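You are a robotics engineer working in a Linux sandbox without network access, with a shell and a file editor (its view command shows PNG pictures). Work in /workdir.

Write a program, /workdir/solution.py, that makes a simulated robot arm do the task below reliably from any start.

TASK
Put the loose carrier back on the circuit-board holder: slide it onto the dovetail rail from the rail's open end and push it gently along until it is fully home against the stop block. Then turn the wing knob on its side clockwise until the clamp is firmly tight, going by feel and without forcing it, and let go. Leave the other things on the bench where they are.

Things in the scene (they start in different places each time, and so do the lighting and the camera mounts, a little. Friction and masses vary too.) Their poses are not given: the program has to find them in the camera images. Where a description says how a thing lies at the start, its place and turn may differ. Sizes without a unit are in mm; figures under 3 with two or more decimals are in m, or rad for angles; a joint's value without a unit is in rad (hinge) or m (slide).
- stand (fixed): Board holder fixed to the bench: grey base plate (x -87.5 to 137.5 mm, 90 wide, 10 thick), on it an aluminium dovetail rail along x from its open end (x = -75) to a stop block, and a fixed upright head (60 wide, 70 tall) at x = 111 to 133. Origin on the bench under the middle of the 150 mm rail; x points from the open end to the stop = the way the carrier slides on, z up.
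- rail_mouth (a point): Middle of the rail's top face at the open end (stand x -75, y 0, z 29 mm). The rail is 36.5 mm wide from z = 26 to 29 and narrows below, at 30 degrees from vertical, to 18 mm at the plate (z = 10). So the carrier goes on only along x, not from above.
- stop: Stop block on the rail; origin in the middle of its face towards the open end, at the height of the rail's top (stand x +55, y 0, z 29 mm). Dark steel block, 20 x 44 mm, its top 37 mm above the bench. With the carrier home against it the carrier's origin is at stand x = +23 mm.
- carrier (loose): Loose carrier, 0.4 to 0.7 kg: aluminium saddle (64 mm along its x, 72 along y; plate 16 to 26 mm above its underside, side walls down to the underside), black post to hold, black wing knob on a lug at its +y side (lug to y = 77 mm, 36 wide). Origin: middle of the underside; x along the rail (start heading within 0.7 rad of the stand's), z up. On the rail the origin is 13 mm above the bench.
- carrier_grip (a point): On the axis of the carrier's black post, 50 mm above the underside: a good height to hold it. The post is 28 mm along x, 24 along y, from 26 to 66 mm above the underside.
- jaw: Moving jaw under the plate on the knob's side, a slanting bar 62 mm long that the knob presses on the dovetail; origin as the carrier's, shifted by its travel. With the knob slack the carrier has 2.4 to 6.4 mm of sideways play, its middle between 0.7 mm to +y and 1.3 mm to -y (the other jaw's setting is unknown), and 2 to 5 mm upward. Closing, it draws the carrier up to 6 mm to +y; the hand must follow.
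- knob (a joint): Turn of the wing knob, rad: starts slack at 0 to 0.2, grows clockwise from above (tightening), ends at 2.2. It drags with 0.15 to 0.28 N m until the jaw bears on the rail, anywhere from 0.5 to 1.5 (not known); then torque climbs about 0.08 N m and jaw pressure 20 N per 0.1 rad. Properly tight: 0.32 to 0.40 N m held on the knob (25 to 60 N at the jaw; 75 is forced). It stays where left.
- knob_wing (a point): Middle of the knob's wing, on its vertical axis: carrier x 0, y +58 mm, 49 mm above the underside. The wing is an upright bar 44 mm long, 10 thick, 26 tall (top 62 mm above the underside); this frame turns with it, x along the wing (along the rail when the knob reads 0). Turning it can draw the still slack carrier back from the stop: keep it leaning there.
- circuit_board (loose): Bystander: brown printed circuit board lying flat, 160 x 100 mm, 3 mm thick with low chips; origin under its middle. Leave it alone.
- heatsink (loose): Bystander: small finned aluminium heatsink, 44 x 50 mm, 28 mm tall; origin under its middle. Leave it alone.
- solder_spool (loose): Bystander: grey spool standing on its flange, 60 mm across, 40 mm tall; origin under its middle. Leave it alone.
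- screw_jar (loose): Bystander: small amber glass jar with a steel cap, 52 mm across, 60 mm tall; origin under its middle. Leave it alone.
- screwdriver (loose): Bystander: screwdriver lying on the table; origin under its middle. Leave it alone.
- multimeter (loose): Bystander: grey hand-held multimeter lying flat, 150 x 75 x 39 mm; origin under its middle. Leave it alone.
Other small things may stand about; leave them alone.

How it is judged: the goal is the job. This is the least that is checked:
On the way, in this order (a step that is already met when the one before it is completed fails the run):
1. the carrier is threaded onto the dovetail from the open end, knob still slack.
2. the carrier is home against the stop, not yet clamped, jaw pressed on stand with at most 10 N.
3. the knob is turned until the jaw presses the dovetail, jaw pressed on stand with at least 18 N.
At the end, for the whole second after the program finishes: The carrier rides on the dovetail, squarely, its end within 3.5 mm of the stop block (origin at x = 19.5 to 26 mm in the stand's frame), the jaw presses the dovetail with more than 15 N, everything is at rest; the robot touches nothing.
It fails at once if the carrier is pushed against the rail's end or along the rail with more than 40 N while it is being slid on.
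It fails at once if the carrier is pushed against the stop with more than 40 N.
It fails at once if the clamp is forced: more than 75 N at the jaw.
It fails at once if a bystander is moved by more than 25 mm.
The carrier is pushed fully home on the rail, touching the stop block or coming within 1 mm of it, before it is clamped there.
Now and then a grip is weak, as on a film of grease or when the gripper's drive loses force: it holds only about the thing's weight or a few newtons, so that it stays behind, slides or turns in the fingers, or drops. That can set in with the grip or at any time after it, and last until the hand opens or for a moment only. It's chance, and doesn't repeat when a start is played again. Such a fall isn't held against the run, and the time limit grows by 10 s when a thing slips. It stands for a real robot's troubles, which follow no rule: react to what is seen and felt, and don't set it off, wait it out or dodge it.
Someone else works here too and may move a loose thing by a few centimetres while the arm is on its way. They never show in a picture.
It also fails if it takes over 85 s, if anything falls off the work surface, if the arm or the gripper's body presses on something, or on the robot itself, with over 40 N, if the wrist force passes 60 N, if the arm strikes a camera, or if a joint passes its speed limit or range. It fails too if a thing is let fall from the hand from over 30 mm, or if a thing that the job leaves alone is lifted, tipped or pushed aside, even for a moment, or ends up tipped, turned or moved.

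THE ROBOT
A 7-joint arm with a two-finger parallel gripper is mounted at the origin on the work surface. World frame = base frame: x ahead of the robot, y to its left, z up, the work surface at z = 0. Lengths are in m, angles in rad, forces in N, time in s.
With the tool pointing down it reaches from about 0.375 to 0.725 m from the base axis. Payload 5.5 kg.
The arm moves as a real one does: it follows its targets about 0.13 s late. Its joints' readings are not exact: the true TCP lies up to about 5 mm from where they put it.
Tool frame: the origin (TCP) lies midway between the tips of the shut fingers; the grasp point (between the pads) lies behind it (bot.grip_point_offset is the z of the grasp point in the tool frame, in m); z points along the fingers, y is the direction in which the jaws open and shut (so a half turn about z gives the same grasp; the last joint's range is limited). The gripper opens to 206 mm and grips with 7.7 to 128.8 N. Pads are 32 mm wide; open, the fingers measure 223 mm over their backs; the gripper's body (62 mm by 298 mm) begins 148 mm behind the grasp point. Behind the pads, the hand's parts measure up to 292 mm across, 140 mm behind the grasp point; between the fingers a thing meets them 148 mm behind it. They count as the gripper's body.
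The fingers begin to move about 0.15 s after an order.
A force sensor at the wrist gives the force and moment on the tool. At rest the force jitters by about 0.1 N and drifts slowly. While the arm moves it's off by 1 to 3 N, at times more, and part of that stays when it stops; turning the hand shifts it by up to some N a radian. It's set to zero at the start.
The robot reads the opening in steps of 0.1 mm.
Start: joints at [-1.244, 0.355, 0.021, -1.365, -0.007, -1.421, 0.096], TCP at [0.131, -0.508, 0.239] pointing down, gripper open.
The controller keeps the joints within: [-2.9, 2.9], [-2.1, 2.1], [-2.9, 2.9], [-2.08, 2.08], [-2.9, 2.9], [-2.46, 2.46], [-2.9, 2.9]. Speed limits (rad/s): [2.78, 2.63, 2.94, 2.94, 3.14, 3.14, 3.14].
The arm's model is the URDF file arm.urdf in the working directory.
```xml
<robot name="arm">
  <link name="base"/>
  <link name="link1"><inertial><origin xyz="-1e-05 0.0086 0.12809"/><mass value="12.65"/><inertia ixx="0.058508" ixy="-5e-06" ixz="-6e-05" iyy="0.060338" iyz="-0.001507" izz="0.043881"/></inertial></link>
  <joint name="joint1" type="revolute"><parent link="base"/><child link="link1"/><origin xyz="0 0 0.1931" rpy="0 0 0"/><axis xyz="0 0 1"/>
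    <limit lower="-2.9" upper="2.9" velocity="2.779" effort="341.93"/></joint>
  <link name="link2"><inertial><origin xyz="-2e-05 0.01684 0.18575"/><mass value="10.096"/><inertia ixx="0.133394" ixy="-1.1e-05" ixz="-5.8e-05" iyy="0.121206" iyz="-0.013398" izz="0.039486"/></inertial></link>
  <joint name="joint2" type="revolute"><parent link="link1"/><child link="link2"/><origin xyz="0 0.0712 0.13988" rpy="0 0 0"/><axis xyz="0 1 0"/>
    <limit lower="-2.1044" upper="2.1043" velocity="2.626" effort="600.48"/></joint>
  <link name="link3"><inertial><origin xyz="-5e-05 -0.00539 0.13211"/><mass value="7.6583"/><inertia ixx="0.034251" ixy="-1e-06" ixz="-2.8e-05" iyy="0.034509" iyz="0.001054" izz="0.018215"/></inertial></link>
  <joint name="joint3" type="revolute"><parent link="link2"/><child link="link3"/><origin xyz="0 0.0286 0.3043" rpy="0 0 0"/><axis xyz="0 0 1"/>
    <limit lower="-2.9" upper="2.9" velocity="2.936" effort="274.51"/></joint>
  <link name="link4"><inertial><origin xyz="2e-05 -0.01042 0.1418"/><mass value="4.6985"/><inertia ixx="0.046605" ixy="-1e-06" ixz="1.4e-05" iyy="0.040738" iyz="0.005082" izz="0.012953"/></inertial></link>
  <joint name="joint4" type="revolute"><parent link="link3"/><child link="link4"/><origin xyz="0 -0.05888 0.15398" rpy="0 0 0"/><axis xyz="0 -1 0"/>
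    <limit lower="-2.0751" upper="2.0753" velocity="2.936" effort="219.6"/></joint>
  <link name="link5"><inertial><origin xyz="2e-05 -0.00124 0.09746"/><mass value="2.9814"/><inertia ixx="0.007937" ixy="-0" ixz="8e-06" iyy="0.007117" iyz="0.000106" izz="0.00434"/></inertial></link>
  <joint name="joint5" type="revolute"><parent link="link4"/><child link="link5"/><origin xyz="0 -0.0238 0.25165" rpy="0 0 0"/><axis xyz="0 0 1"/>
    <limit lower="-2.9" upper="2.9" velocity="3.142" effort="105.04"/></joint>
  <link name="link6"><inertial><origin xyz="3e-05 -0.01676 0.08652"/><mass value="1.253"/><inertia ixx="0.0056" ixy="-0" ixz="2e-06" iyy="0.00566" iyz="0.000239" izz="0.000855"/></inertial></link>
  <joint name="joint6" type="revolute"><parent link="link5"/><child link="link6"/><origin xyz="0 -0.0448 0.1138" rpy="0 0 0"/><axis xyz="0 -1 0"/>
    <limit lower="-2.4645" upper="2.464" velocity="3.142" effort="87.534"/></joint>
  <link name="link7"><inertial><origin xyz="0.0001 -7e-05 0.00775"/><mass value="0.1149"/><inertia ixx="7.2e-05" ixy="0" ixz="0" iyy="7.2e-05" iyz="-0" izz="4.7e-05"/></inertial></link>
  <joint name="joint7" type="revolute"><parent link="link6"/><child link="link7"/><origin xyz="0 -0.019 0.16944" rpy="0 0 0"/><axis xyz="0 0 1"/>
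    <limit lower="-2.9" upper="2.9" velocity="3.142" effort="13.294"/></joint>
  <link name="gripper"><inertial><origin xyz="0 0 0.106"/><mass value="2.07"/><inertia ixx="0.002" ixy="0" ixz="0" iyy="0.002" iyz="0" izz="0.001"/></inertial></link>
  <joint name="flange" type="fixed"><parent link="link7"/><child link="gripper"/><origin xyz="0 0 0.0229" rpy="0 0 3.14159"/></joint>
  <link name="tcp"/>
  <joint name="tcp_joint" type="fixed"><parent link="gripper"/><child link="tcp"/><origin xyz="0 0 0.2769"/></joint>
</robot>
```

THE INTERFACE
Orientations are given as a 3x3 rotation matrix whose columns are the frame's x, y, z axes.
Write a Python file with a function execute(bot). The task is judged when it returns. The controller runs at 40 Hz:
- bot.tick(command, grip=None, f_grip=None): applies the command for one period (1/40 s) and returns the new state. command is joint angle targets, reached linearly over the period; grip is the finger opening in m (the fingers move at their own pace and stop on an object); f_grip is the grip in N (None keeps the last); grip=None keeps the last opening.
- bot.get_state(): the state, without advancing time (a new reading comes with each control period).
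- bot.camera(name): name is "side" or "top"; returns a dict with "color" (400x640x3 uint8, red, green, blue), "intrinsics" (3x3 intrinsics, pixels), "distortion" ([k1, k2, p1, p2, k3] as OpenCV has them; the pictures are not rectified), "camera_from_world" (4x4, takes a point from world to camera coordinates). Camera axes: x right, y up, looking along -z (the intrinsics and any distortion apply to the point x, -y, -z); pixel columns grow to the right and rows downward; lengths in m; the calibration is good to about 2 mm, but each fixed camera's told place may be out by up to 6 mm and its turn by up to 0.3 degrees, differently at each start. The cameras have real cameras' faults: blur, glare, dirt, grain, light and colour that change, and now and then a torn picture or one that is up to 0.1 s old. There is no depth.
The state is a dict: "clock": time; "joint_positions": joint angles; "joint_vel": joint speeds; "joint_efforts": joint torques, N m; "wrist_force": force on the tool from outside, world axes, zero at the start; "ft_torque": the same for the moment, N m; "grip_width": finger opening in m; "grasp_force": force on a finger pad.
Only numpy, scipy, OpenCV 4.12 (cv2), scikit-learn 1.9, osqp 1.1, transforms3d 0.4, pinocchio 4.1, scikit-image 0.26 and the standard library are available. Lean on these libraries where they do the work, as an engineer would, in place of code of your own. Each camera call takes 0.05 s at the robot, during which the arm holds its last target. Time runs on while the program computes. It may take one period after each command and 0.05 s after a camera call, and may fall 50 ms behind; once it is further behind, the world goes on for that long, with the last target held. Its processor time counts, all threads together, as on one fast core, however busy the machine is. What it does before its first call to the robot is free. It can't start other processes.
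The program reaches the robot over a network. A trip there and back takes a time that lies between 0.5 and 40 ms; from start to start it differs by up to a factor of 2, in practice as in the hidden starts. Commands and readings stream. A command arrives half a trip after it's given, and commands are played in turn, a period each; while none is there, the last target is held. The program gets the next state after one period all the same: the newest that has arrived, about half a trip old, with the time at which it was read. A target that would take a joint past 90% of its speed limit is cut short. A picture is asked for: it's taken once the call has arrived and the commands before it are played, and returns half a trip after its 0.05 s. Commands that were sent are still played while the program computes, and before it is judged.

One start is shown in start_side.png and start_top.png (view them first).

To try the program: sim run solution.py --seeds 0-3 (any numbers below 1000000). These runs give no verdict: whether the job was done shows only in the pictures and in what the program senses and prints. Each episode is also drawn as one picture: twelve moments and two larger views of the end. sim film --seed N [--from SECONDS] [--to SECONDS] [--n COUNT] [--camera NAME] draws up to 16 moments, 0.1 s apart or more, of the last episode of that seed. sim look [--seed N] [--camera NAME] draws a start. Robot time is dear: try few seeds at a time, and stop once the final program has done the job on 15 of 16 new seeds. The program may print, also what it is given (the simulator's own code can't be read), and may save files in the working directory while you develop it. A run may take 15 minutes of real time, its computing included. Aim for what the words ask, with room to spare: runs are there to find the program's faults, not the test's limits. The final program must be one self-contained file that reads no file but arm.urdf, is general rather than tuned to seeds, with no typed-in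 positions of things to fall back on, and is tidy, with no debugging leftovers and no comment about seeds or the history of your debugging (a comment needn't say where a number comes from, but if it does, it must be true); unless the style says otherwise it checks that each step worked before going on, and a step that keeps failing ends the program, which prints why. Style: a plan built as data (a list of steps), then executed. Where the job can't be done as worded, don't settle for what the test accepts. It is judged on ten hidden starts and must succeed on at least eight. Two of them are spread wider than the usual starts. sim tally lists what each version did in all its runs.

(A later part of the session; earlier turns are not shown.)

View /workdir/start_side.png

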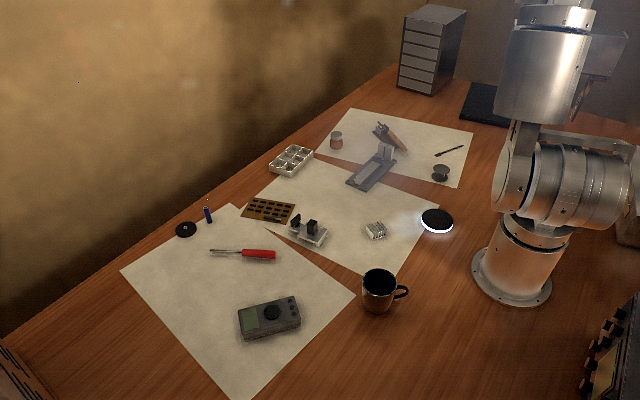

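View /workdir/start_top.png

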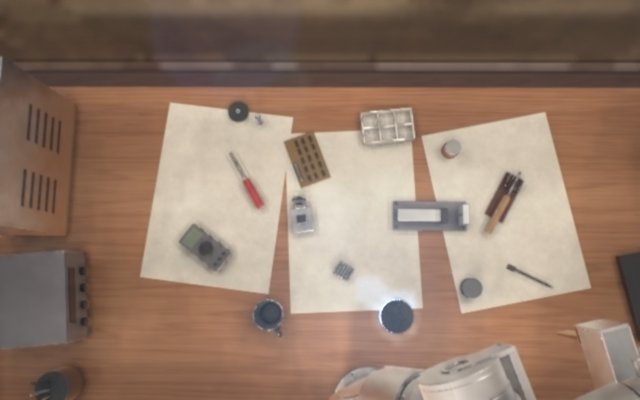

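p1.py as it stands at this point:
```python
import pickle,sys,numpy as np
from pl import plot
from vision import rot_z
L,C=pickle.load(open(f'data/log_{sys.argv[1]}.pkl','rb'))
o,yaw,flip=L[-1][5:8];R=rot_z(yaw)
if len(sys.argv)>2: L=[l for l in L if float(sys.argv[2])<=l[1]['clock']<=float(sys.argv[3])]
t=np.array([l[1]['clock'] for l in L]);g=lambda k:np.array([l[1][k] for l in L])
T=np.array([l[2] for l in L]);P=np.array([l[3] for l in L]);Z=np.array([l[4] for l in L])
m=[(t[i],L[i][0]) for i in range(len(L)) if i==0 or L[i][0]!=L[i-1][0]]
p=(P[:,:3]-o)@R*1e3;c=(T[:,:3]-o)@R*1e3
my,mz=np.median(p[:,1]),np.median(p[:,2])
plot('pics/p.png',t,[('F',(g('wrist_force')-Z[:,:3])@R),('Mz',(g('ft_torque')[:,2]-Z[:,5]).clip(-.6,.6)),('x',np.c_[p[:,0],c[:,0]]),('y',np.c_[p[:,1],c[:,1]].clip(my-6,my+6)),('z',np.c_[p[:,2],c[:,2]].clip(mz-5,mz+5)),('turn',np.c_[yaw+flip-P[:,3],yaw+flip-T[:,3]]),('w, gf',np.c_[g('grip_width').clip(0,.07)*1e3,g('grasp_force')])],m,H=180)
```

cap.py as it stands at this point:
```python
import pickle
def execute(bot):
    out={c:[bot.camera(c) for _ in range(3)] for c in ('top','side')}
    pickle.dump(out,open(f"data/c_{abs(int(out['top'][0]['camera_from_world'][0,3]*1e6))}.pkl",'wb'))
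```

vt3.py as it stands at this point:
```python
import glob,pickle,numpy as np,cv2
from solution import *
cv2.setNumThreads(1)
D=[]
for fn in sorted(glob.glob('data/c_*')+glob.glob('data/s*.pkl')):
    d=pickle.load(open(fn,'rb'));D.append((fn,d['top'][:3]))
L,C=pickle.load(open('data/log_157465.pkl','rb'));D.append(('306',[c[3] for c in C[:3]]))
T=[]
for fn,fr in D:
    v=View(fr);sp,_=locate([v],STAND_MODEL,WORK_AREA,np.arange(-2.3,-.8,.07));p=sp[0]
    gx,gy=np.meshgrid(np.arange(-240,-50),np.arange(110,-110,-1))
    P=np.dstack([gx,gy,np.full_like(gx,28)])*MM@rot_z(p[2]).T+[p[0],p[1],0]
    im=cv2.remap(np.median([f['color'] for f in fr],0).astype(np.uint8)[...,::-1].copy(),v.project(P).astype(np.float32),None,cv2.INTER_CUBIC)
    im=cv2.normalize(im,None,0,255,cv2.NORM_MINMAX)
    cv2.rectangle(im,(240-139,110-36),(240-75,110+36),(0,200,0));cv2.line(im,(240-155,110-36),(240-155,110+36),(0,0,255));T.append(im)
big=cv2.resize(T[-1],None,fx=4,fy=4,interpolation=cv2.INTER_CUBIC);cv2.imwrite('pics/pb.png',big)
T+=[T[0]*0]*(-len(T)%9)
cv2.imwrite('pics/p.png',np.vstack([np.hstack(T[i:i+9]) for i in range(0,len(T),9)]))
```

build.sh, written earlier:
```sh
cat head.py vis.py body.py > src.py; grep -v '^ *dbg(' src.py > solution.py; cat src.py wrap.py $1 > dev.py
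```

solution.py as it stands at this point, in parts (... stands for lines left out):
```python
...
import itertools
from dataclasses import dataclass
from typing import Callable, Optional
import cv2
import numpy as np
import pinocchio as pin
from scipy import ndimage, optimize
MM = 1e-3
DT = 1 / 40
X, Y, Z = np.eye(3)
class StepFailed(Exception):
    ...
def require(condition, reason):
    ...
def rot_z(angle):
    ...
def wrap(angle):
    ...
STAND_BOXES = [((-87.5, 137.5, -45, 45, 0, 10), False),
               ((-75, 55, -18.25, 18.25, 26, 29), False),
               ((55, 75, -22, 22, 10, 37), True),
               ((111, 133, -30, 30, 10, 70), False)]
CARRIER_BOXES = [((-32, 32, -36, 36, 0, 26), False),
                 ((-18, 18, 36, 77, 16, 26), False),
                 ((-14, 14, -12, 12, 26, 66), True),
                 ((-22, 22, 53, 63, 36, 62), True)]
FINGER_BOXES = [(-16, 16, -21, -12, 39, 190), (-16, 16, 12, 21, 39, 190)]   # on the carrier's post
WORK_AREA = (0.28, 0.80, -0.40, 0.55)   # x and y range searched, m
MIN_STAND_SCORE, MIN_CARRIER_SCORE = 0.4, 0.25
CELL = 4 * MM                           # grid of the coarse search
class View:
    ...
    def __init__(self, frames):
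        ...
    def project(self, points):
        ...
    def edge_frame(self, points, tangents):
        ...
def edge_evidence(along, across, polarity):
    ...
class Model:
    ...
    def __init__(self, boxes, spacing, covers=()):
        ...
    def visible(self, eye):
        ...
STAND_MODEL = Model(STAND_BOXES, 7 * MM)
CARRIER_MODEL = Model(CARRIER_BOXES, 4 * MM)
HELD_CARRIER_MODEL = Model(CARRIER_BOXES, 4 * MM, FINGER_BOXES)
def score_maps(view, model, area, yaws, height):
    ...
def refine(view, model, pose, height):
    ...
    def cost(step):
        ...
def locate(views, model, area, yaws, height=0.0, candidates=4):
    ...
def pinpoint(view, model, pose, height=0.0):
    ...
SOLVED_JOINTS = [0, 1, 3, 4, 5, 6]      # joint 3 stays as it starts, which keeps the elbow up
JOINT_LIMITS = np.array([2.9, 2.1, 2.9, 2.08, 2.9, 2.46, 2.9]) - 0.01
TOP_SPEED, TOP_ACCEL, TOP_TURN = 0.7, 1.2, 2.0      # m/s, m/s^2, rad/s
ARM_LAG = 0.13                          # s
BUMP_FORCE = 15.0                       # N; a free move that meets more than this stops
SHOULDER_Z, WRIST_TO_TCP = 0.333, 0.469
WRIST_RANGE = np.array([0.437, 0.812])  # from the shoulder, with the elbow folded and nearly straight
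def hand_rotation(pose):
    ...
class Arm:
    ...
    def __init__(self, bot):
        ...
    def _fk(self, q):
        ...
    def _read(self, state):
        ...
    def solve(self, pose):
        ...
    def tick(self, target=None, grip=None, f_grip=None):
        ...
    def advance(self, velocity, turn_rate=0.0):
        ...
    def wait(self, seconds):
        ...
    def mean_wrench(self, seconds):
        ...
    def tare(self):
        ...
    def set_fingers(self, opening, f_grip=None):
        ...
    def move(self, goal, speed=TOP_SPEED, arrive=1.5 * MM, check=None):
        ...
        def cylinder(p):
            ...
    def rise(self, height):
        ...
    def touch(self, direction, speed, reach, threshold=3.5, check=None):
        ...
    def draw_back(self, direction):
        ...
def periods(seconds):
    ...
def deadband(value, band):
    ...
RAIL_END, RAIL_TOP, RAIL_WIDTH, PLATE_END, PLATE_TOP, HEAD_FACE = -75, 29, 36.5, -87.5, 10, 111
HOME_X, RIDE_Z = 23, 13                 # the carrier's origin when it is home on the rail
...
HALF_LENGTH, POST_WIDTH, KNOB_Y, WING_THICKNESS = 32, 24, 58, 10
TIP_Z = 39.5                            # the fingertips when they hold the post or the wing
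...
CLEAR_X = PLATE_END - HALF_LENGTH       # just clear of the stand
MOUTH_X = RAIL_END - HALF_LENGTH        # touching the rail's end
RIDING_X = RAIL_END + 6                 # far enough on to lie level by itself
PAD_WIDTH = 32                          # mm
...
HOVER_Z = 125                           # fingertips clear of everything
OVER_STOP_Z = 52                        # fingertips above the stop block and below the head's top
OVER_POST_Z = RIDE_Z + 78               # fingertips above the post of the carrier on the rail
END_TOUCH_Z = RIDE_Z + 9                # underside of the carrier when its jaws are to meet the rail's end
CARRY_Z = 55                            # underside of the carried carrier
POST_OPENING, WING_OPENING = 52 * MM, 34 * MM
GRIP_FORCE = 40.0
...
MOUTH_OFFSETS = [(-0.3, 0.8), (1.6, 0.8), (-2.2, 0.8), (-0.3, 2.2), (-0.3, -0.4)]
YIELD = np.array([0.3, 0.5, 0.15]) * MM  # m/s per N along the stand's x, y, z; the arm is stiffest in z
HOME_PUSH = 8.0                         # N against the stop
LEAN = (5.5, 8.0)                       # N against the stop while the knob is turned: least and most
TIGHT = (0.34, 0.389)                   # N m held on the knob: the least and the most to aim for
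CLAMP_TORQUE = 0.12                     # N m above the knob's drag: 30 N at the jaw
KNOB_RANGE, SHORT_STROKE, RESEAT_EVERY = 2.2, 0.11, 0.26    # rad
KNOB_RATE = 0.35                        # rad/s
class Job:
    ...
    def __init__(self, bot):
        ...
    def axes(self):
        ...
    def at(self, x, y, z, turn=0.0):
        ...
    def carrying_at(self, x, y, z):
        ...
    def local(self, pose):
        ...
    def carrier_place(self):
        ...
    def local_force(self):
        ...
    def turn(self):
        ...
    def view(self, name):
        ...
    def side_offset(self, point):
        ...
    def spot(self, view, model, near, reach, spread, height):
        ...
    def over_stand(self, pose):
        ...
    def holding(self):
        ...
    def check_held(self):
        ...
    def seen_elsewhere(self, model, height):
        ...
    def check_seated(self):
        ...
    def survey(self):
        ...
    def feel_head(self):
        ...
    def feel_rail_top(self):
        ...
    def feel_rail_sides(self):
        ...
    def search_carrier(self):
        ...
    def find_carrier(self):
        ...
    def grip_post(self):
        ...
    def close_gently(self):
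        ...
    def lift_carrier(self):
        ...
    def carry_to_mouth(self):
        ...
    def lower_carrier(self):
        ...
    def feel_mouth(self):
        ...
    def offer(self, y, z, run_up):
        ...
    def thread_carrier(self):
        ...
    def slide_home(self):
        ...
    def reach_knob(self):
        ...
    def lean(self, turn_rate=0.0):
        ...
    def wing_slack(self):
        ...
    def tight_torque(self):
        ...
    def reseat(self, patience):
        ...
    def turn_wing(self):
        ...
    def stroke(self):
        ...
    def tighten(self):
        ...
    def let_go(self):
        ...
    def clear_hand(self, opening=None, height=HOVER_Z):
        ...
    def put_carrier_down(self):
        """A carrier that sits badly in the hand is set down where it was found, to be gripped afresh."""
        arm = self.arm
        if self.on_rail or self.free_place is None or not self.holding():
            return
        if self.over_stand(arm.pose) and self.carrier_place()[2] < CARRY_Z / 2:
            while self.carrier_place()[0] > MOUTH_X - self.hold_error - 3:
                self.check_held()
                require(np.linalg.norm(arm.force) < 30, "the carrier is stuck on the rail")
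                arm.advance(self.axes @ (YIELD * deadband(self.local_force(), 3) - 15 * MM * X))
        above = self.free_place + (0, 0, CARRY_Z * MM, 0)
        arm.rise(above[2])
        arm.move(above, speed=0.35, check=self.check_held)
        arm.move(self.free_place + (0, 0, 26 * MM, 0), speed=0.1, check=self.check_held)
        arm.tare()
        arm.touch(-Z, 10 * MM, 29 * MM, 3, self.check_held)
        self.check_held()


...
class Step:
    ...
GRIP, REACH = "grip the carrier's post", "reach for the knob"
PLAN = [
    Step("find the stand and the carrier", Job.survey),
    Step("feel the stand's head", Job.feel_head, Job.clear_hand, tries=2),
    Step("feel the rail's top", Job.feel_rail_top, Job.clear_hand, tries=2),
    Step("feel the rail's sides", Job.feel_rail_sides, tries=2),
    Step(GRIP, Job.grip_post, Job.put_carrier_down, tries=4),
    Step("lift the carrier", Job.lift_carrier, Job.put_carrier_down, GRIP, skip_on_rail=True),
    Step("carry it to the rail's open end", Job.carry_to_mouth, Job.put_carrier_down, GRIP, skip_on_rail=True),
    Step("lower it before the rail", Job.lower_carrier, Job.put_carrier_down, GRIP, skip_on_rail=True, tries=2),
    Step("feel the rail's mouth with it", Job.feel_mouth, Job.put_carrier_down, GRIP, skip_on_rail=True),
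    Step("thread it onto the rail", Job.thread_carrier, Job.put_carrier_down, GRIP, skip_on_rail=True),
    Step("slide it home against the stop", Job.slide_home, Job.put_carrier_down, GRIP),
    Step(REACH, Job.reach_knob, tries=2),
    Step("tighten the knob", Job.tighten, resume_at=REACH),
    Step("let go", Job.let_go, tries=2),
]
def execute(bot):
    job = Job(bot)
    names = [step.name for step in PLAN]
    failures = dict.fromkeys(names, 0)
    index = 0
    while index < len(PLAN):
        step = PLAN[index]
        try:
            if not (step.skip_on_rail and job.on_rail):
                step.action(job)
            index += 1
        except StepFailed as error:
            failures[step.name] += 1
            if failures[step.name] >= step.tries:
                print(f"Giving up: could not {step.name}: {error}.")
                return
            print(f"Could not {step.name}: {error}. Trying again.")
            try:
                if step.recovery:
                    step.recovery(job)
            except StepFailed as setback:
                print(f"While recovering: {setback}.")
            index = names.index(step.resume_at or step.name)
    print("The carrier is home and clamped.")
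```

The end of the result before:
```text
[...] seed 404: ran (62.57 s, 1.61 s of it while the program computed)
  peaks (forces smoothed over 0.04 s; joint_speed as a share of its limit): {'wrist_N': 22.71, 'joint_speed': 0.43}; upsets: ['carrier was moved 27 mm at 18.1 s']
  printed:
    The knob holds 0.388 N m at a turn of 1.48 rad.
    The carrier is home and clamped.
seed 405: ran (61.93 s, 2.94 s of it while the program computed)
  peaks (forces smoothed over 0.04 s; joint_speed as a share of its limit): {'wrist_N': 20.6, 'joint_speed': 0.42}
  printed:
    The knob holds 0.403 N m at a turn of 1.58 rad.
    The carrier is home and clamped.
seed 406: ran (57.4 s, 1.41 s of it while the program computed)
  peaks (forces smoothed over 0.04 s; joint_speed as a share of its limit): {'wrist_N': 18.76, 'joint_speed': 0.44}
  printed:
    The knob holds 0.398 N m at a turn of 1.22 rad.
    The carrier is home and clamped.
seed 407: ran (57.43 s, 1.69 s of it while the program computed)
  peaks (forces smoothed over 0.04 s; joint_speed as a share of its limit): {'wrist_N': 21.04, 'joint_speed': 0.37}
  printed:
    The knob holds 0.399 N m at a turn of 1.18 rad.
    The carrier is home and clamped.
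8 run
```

```bash
cd /workdir; sim run dev.py --seeds 306 | grep -e seed -e peaks; python3 p1.py 157465; python3 - <<'E'
import pickle,numpy as np,itertools
L,C=pickle.load(open('data/log_157465.pkl','rb'))
for k,g in itertools.groupby(L,lambda l:l[0]):
    g=list(g);F=[np.linalg.norm(l[1]['wrist_force']) for l in g];i=int(np.argmax(F));print(k,round(F[i],1),round(g[i][1]['clock'],1),g[i][3][:3].round(3))
E
sim run solution.py --seeds 408-415 | grep -v drawn
```

```text
seed 306: ran (46.63 s, 2.47 s of it while the program computed)
  peaks (forces smoothed over 0.04 s; joint_speed as a share of its limit): {'wrist_N': 40.17, 'joint_speed': 0.6}; upsets: ['carrier was moved 31 mm at 10.3 s']
seed 306 drawn, picture: /workdir/pics/film_113_306.png
feel_head 21.8 9.4 [ 0.48  -0.147  0.052]
feel_rail_top 21.9 13.2 [ 0.448 -0.001  0.03 ]
feel_rail_sides 26.2 16.7 [ 0.449 -0.     0.026]
grip_post 13.0 22.9 [0.461 0.25  0.04 ]
lift_carrier 7.7 23.9 [0.461 0.25  0.051]
carry_to_mouth 6.7 25.8 [0.443 0.092 0.092]
lower_carrier 41.2 35.2 [0.461 0.25  0.04 ]
grip_post 5.9 35.6 [0.46  0.249 0.04 ]
lift_carrier 7.4 40.2 [0.46  0.249 0.053]
carry_to_mouth 6.5 42.1 [0.442 0.086 0.092]
lower_carrier 7.0 43.5 [0.437 0.059 0.075]
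seed 408: ran (63.98 s, 4.4 s of it while the program computed)
  peaks (forces smoothed over 0.04 s; joint_speed as a share of its limit): {'wrist_N': 22.7, 'joint_speed': 0.43}; upsets: ['carrier was moved 26 mm at 20.9 s']
  printed:
    The knob holds 0.402 N m at a turn of 1.26 rad.
    The carrier is home and clamped.
seed 409: ran (55.93 s, 2.78 s of it while the program computed)
  peaks (forces smoothed over 0.04 s; joint_speed as a share of its limit): {'wrist_N': 23.39, 'joint_speed': 0.39}
  printed:
    The knob holds 0.407 N m at a turn of 0.72 rad.
    The carrier is home and clamped.
seed 410: ran (47.03 s, 3.25 s of it while the program computed)
  peaks (forces smoothed over 0.04 s; joint_speed as a share of its limit): {'wrist_N': 25.65, 'joint_speed': 0.39}
  printed:
    Could not lower it before the rail: something is in the way before the rail's open end. Trying again.
    Giving up: could not lower it before the rail: something is in the way before the rail's open end.
seed 411: ran (62.18 s, 2.98 s of it while the program computed)
  peaks (forces smoothed over 0.04 s; joint_speed as a share of its limit): {'wrist_N': 22.46, 'joint_speed': 0.37}; upsets: ['carrier was moved 29 mm at 10.6 s']
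  printed:
    The knob holds 0.396 N m at a turn of 1.24 rad.
    The carrier is home and clamped.
seed 412: ran (59.62 s, 2.4 s of it while the program computed)
  peaks (forces smoothed over 0.04 s; joint_speed as a share of its limit): {'wrist_N': 23.2, 'joint_speed': 0.4}
  printed:
    The knob holds 0.398 N m at a turn of 1.34 rad.
    The carrier is home and clamped.
seed 413: ran (64.31 s, 2.81 s of it while the program computed)
  peaks (forces smoothed over 0.04 s; joint_speed as a share of its limit): {'wrist_N': 20.38, 'joint_speed': 0.38}; upsets: ['carrier was moved 29 mm at 19.3 s']
  printed:
    The knob holds 0.408 N m at a turn of 1.45 rad.
    The carrier is home and clamped.
seed 414: ran (58.95 s, 3.06 s of it while the program computed)
  peaks (forces smoothed over 0.04 s; joint_speed as a share of its limit): {'wrist_N': 23.91, 'joint_speed': 0.39}
  printed:
    The knob holds 0.409 N m at a turn of 1.33 rad.
    The carrier is home and clamped.
seed 415: ran (59.03 s, 2.97 s of it while the program computed)
  peaks (forces smoothed over 0.04 s; joint_speed as a share of its limit): {'wrist_N': 19.37, 'joint_speed': 0.39}
  printed:
    The knob holds 0.412 N m at a turn of 1.06 rad.
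    The carrier is home and clamped.
8 run
```

```bash
cd /workdir; mkdir -p old; mv data/c_* data/s*.pkl old/; sim run cap.py --seeds 410 | head -1; python3 vt3.py 2>/dev/null; python3 - <<'E'
import cv2
im=cv2.imread('pics/p.png')[:220,:380];cv2.imwrite('pics/pb.png',cv2.resize(im,None,fx=4,fy=4,interpolation=cv2.INTER_CUBIC))
E
ls pics | grep _410
```

View /workdir/pics/pb.png

```text
seed 410: ran (1.65 s)
film_121_410.png
```

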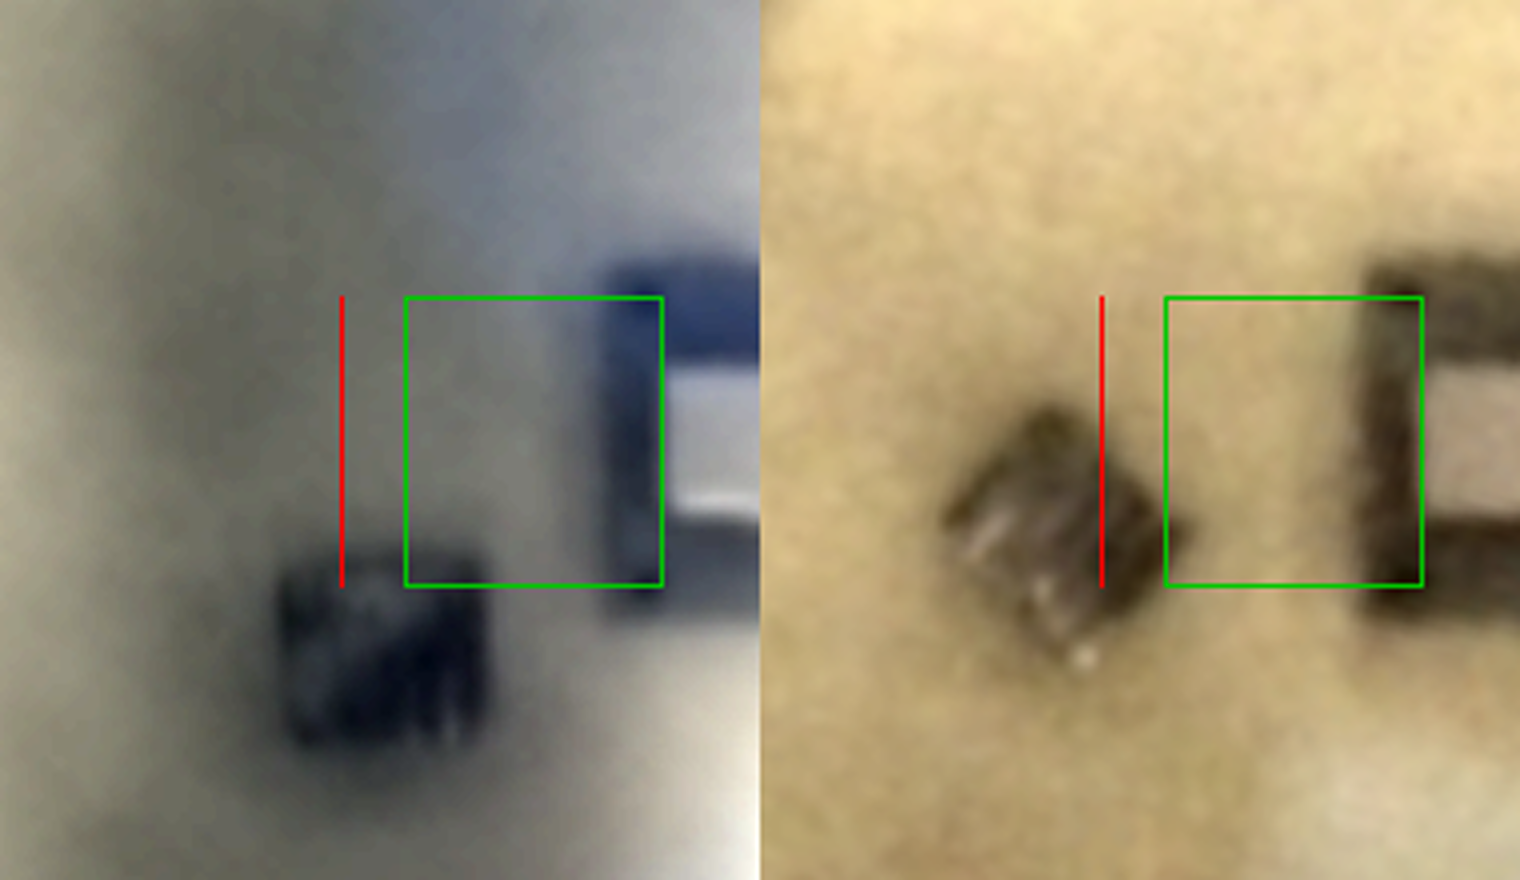

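```bash
cd /workdir; python3 - <<'E'
s=open('body.py').read()
def rep(a,b,n=1):
    global s
    assert s.count(a)==n,a
    s=s.replace(a,b)
rep('''        arm.touch(-Z, 10 * MM, 29 * MM, 3, self.check_held)
        self.check_held()
''','''        if arm.touch(-Z, 8 * MM, 21 * MM, 3, self.check_held) is None:
            arm.touch(-Z, 4 * MM, 8 * MM, 3, self.check_held)
        arm.set_fingers(POST_OPENING)
''')
i=s.index("            failures[step.name] += 1");j=s.index('            index = names.index')
s=s[:i]+'''            print(f"Could not {step.name}: {error}.")
            try:
                if step.recovery:
                    step.recovery(job)
            except StepFailed as setback:
                print(f"While recovering: {setback}.")
            failures[step.name] += 1
            if failures[step.name] >= step.tries:
                print(f"Giving up after {step.tries} tries: {error}.")
                return
'''+s[j:]
open('body.py','w').write(s)
E
sh build.sh x2.py; md5sum solution.py; tail -75 solution.py; sim run solution.py --seeds 306 | grep -v drawn;  sim run solution.py --seeds 500-515 | grep -v drawn
```

```text
ab2bbd6e6d91d3ea6c938f8856144ee5  solution.py

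    def put_carrier_down(self):
        """A carrier that sits badly in the hand is set down where it was found, to be gripped afresh."""
        arm = self.arm
        if self.on_rail or self.free_place is None or not self.holding():
            return
        if self.over_stand(arm.pose) and self.carrier_place()[2] < CARRY_Z / 2:
            while self.carrier_place()[0] > MOUTH_X - self.hold_error - 3:
                self.check_held()
                require(np.linalg.norm(arm.force) < 30, "the carrier is stuck on the rail")
                arm.advance(self.axes @ (YIELD * deadband(self.local_force(), 3) - 15 * MM * X))
        above = self.free_place + (0, 0, CARRY_Z * MM, 0)
        arm.rise(above[2])
        arm.move(above, speed=0.35, check=self.check_held)
        arm.move(self.free_place + (0, 0, 26 * MM, 0), speed=0.1, check=self.check_held)
        arm.tare()
        if arm.touch(-Z, 8 * MM, 21 * MM, 3, self.check_held) is None:
            arm.touch(-Z, 4 * MM, 8 * MM, 3, self.check_held)
        arm.set_fingers(POST_OPENING)


# ---------------------------------------------------------------- the plan
@dataclass
class Step:
    name: str
    action: Callable[[Job], None]
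    recovery: Optional[Callable[[Job], None]] = None    # run after a failure
    resume_at: Optional[str] = None                     # where to go on after it; by default this step
    skip_on_rail: bool = False                          # needless for a carrier that is gripped on the rail
    tries: int = 3


GRIP, REACH = "grip the carrier's post", "reach for the knob"
PLAN = [
    Step("find the stand and the carrier", Job.survey),
    Step("feel the stand's head", Job.feel_head, Job.clear_hand, tries=2),
    Step("feel the rail's top", Job.feel_rail_top, Job.clear_hand, tries=2),
    Step("feel the rail's sides", Job.feel_rail_sides, tries=2),
    Step(GRIP, Job.grip_post, Job.put_carrier_down, tries=4),
    Step("lift the carrier", Job.lift_carrier, Job.put_carrier_down, GRIP, skip_on_rail=True),
    Step("carry it to the rail's open end", Job.carry_to_mouth, Job.put_carrier_down, GRIP, skip_on_rail=True),
    Step("lower it before the rail", Job.lower_carrier, Job.put_carrier_down, GRIP, skip_on_rail=True, tries=2),
    Step("feel the rail's mouth with it", Job.feel_mouth, Job.put_carrier_down, GRIP, skip_on_rail=True),
    Step("thread it onto the rail", Job.thread_carrier, Job.put_carrier_down, GRIP, skip_on_rail=True),
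    Step("slide it home against the stop", Job.slide_home, Job.put_carrier_down, GRIP),
    Step(REACH, Job.reach_knob, tries=2),
    Step("tighten the knob", Job.tighten, resume_at=REACH),
    Step("let go", Job.let_go, tries=2),
]


def execute(bot):
    job = Job(bot)
    names = [step.name for step in PLAN]
    failures = dict.fromkeys(names, 0)
    index = 0
    while index < len(PLAN):
        step = PLAN[index]
        try:
            if not (step.skip_on_rail and job.on_rail):
                step.action(job)
            index += 1
        except StepFailed as error:
            print(f"Could not {step.name}: {error}.")
            try:
                if step.recovery:
                    step.recovery(job)
            except StepFailed as setback:
                print(f"While recovering: {setback}.")
            failures[step.name] += 1
            if failures[step.name] >= step.tries:
                print(f"Giving up after {step.tries} tries: {error}.")
                return
            index = names.index(step.resume_at or step.name)
    print("The carrier is home and clamped.")
seed 306: ran (55.33 s, 2.19 s of it while the program computed)
  peaks (forces smoothed over 0.04 s; joint_speed as a share of its limit): {'wrist_N': 22.8, 'joint_speed': 0.6}; upsets: ['carrier was moved 31 mm at 10.0 s']
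  printed:
    Could not lower it before the rail: something is in the way before the rail's open end.
    Could not lower it before the rail: something is in the way before the rail's open end.
    Giving up after 2 tries: something is in the way before the rail's open end.
1 run
seed 500: ran (90.45 s, 3.58 s of it while the program computed)
  peaks (forces smoothed over 0.04 s; joint_speed as a share of its limit): {'wrist_N': 24.56, 'joint_speed': 0.43}; upsets: ['carrier was moved 22 mm at 20.5 s']
  printed:
    Could not lift the carrier: the carrier slipped out of the fingers.
    Could not feel the rail's mouth with it: the carrier has shifted in the fingers.
    The knob holds 0.396 N m at a turn of 1.35 rad.
    The carrier is home and clamped.
seed 501: ran (57.85 s, 3.56 s of it while the program computed)
  peaks (forces smoothed over 0.04 s; joint_speed as a share of its limit): {'wrist_N': 19.36, 'joint_speed': 0.48}
  printed:
    The knob holds 0.403 N m at a turn of 0.95 rad.
    The carrier is home and clamped.
seed 502: ran (60.18 s, 3.62 s of it while the program computed)
  peaks (forces smoothed over 0.04 s; joint_speed as a share of its limit): {'wrist_N': 21.09, 'joint_speed': 0.4}; upsets: ['carrier was moved 20 mm at 10.9 s']
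  printed:
    The knob holds 0.401 N m at a turn of 1.19 rad.
    The carrier is home and clamped.
seed 503: ran (58.53 s, 3.32 s of it while the program computed)
  peaks (forces smoothed over 0.04 s; joint_speed as a share of its limit): {'wrist_N': 21.89, 'joint_speed': 0.41}
  printed:
    The knob holds 0.389 N m at a turn of 0.96 rad.
    The carrier is home and clamped.
seed 504: ran (56.9 s, 2.02 s of it while the program computed)
  peaks (forces smoothed over 0.04 s; joint_speed as a share of its limit): {'wrist_N': 16.34, 'joint_speed': 0.43}
  printed:
    The knob holds 0.395 N m at a turn of 0.77 rad.
    The carrier is home and clamped.
seed 505: ran (57.49 s, 2.09 s of it while the program computed)
  peaks (forces smoothed over 0.04 s; joint_speed as a share of its limit): {'wrist_N': 15.26, 'joint_speed': 0.45}
  printed:
    The knob holds 0.395 N m at a turn of 0.95 rad.
    The carrier is home and clamped.
seed 506: ran (61.31 s, 2.17 s of it while the program computed)
  peaks (forces smoothed over 0.04 s; joint_speed as a share of its limit): {'wrist_N': 22.98, 'joint_speed': 0.35}; upsets: ['carrier was moved 34 mm at 18.7 s']
  printed:
    The knob holds 0.399 N m at a turn of 1.15 rad.
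    The carrier is home and clamped.
seed 507: ran (62.35 s, 3.58 s of it while the program computed)
  peaks (forces smoothed over 0.04 s; joint_speed as a share of its limit): {'wrist_N': 22.48, 'joint_speed': 0.45}
  printed:
    The knob holds 0.402 N m at a turn of 1.39 rad.
    The carrier is home and clamped.
seed 508: ran (62.91 s, 1.99 s of it while the program computed)
  peaks (forces smoothed over 0.04 s; joint_speed as a share of its limit): {'wrist_N': 22.92, 'joint_speed': 0.43}; upsets: ['carrier was moved 34 mm at 18.5 s']
  printed:
    The knob holds 0.402 N m at a turn of 1.52 rad.
    The carrier is home and clamped.
seed 509: ran (59.36 s, 2.67 s of it while the program computed)
  peaks (forces smoothed over 0.04 s; joint_speed as a share of its limit): {'wrist_N': 20.0, 'joint_speed': 0.44}
  printed:
    The knob holds 0.392 N m at a turn of 0.93 rad.
    The carrier is home and clamped.
seed 510: ran (58.98 s, 2.86 s of it while the program computed)
  peaks (forces smoothed over 0.04 s; joint_speed as a share of its limit): {'wrist_N': 23.96, 'joint_speed': 0.38}
  printed:
    The knob holds 0.400 N m at a turn of 1.19 rad.
    The carrier is home and clamped.
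seed 511: ran (58.02 s, 2.16 s of it while the program computed)
  peaks (forces smoothed over 0.04 s; joint_speed as a share of its limit): {'wrist_N': 22.98, 'joint_speed': 0.61}
  printed:
    The knob holds 0.396 N m at a turn of 1.14 rad.
    The carrier is home and clamped.
seed 512: ran (59.13 s, 2.73 s of it while the program computed)
  peaks (forces smoothed over 0.04 s; joint_speed as a share of its limit): {'wrist_N': 22.31, 'joint_speed': 0.34}
  printed:
    The knob holds 0.397 N m at a turn of 1.08 rad.
    The carrier is home and clamped.
seed 513: ran (58.42 s, 2.49 s of it while the program computed)
  peaks (forces smoothed over 0.04 s; joint_speed as a share of its limit): {'wrist_N': 19.95, 'joint_speed': 0.37}; upsets: ['carrier was moved 31 mm at 9.8 s']
  printed:
    The knob holds 0.398 N m at a turn of 1.24 rad.
    The carrier is home and clamped.
seed 514: ran (58.02 s, 3.05 s of it while the program computed)
  peaks (forces smoothed over 0.04 s; joint_speed as a share of its limit): {'wrist_N': 19.19, 'joint_speed': 0.4}
  printed:
    The knob holds 0.387 N m at a turn of 1.00 rad.
    The carrier is home and clamped.
seed 515: ran (61.46 s, 2.24 s of it while the program computed)
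  peaks (forces smoothed over 0.04 s; joint_speed as a share of its limit): {'wrist_N': 22.06, 'joint_speed': 0.46}
  printed:
    The knob holds 0.400 N m at a turn of 1.01 rad.
    The carrier is home and clamped.
16 run
```

```bash
cd /workdir; python3 - <<'E'
import glob,cv2,numpy as np
T=[]
for s in range(500,516):
    im=cv2.imread(glob.glob(f'pics/film_*_{s}.png')[0])
    a=cv2.resize(im[:225,:300],(600,450),interpolation=cv2.INTER_CUBIC)[130:380,170:460];b=im[675:,600:][130:380,170:460]
    t=np.hstack([a,b]);cv2.putText(t,str(s),(4,18),0,.6,(0,255,0),2);T.append(t)
T+=[T[0]*0]*2
cv2.imwrite('pics/p.png',np.vstack([np.hstack(T[i:i+3]) for i in range(0,18,3)]))
E
sim tally | tail -25; md5sum solution.py; grep -n -i -e dbg -e seed -e 'open(' solution.py
```

View /workdir/pics/p.png

```text
versions 1-8: 34 runs
version 9, dev.py: 1 runs, on seeds 12; peak wrist force 20 N, highest fall 28 mm, largest shift of a thing to be left alone 0 mm
version 10, dev.py: 1 runs, on seeds 13; peak wrist force 29 N, highest fall 2 mm, largest shift of a thing to be left alone 0 mm
version 11, cap.py: 37 runs, on seeds 100-135,410; peak wrist force 0 N, highest fall 0 mm, largest shift of a thing to be left alone 0 mm
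version 12, dev.py: 2 runs, on seeds 14-15; peak wrist force 23 N, highest fall 1 mm, largest shift of a thing to be left alone 0 mm
version 13, dev.py: 1 runs, on seeds 14; peak wrist force 21 N, highest fall 0 mm, largest shift of a thing to be left alone 0 mm
version 14, solution.py: 8 runs, on seeds 200-207; peak wrist force 24 N, highest fall 1 mm, largest shift of a thing to be left alone 0 mm
version 15, dev.py: 3 runs, on seeds 208-210; peak wrist force 23 N, highest fall 0 mm, largest shift of a thing to be left alone 0 mm
version 16, solution.py: 16 runs, on seeds 300-315; peak wrist force 37 N, highest fall 17 mm, largest shift of a thing to be left alone 1 mm
version 17, dev.py: 1 runs, on seeds 306; peak wrist force 35 N, highest fall 5 mm, largest shift of a thing to be left alone 1 mm
version 18, solution.py: 17 runs, on seeds 306,400-415; peak wrist force 35 N, highest fall 0 mm, largest shift of a thing to be left alone 0 mm
version 19, dev.py: 1 runs, on seeds 306; peak wrist force 40 N, highest fall 0 mm, largest shift of a thing to be left alone 0 mm
version 20, solution.py as it stands: 17 runs, on seeds 306,500-515; peak wrist force 25 N, highest fall 0 mm, largest shift of a thing to be left alone 0 mm
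ab2bbd6e6d91d3ea6c938f8856144ee5  solution.py
```

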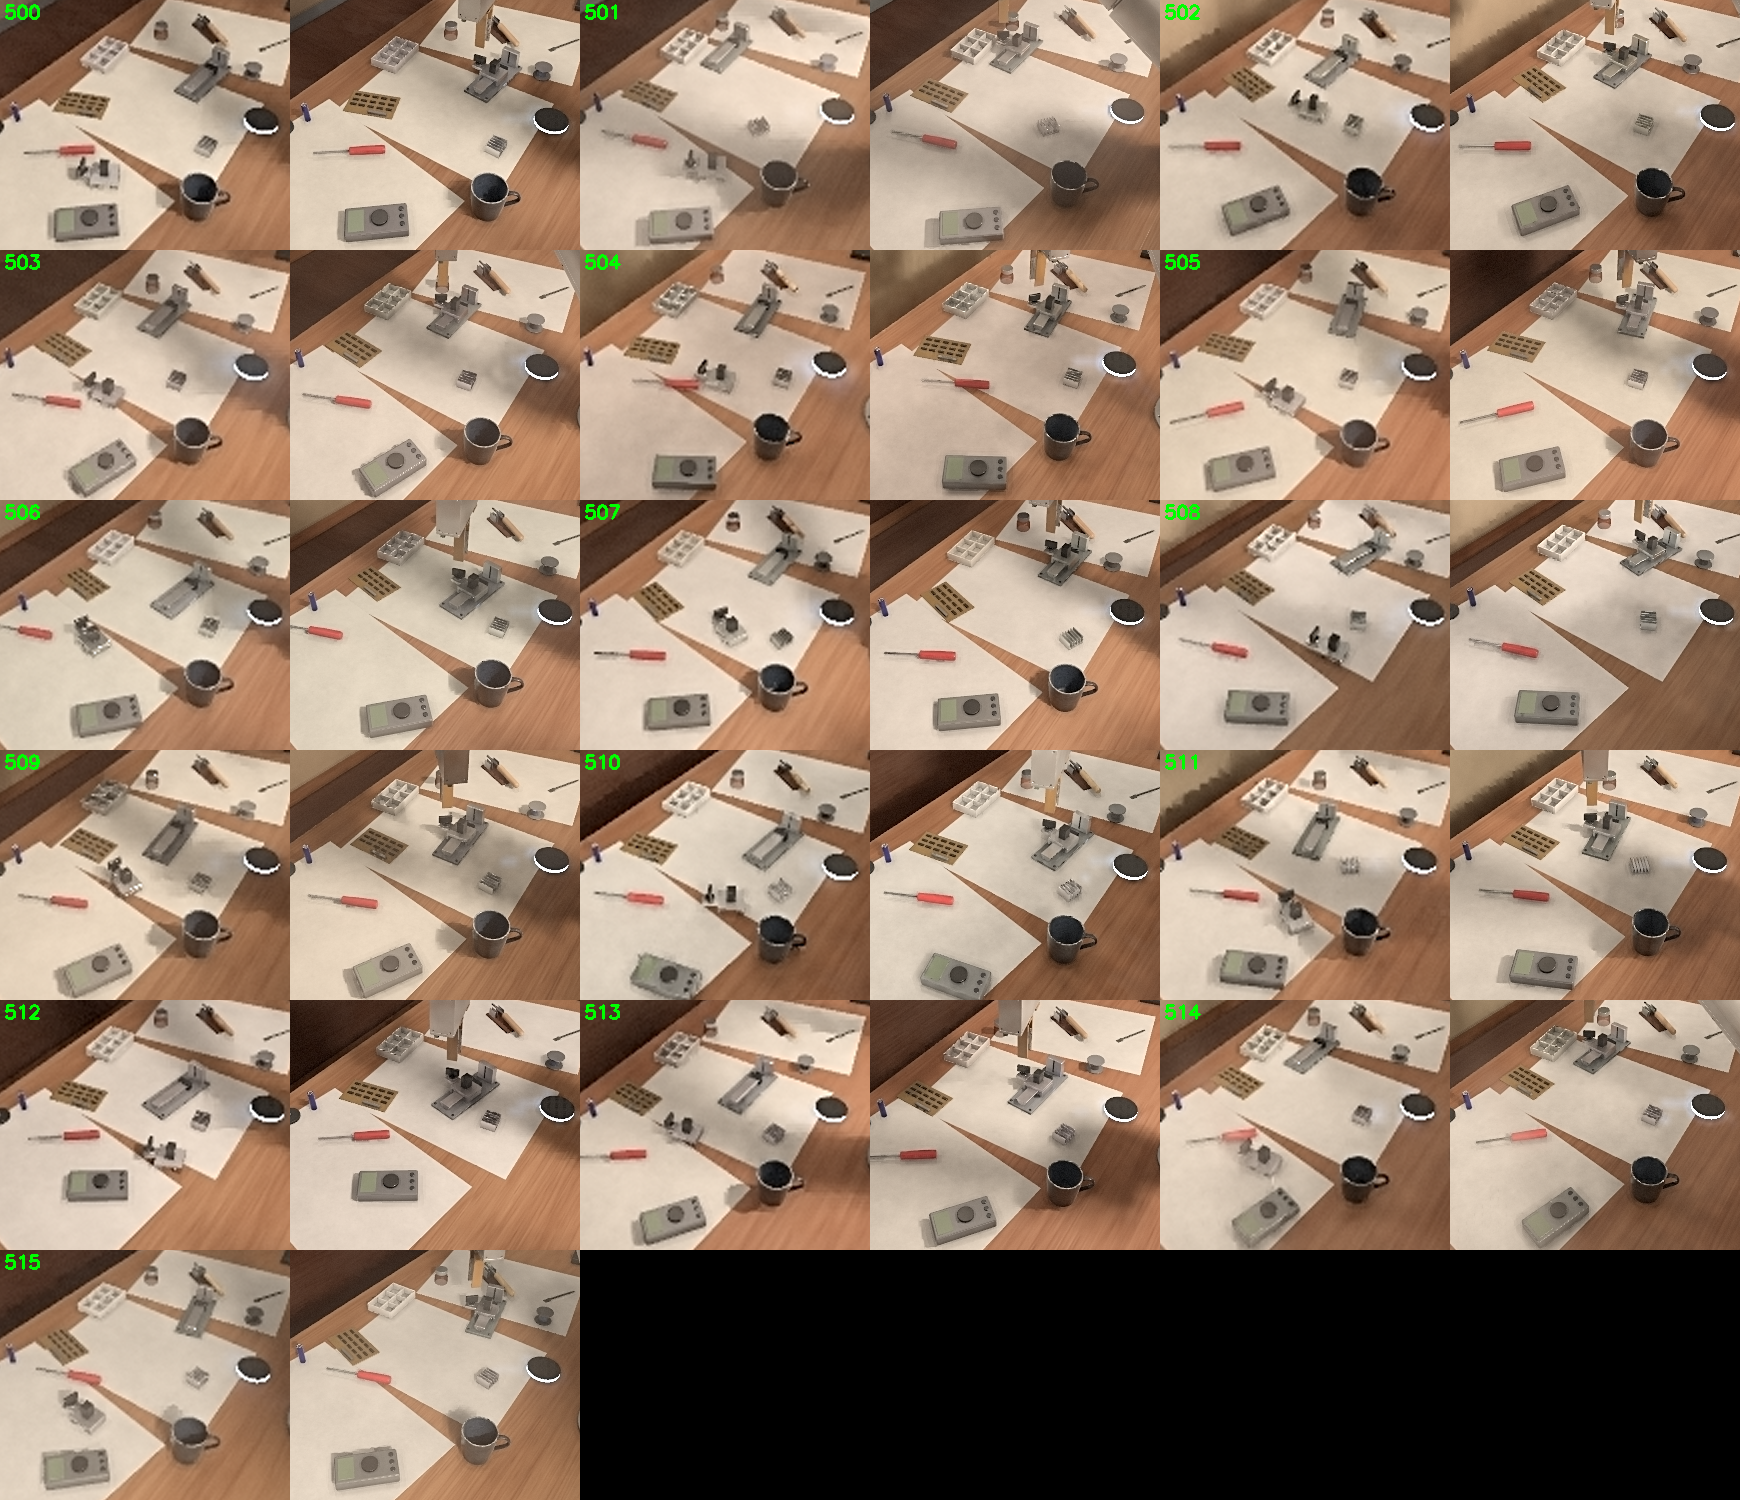

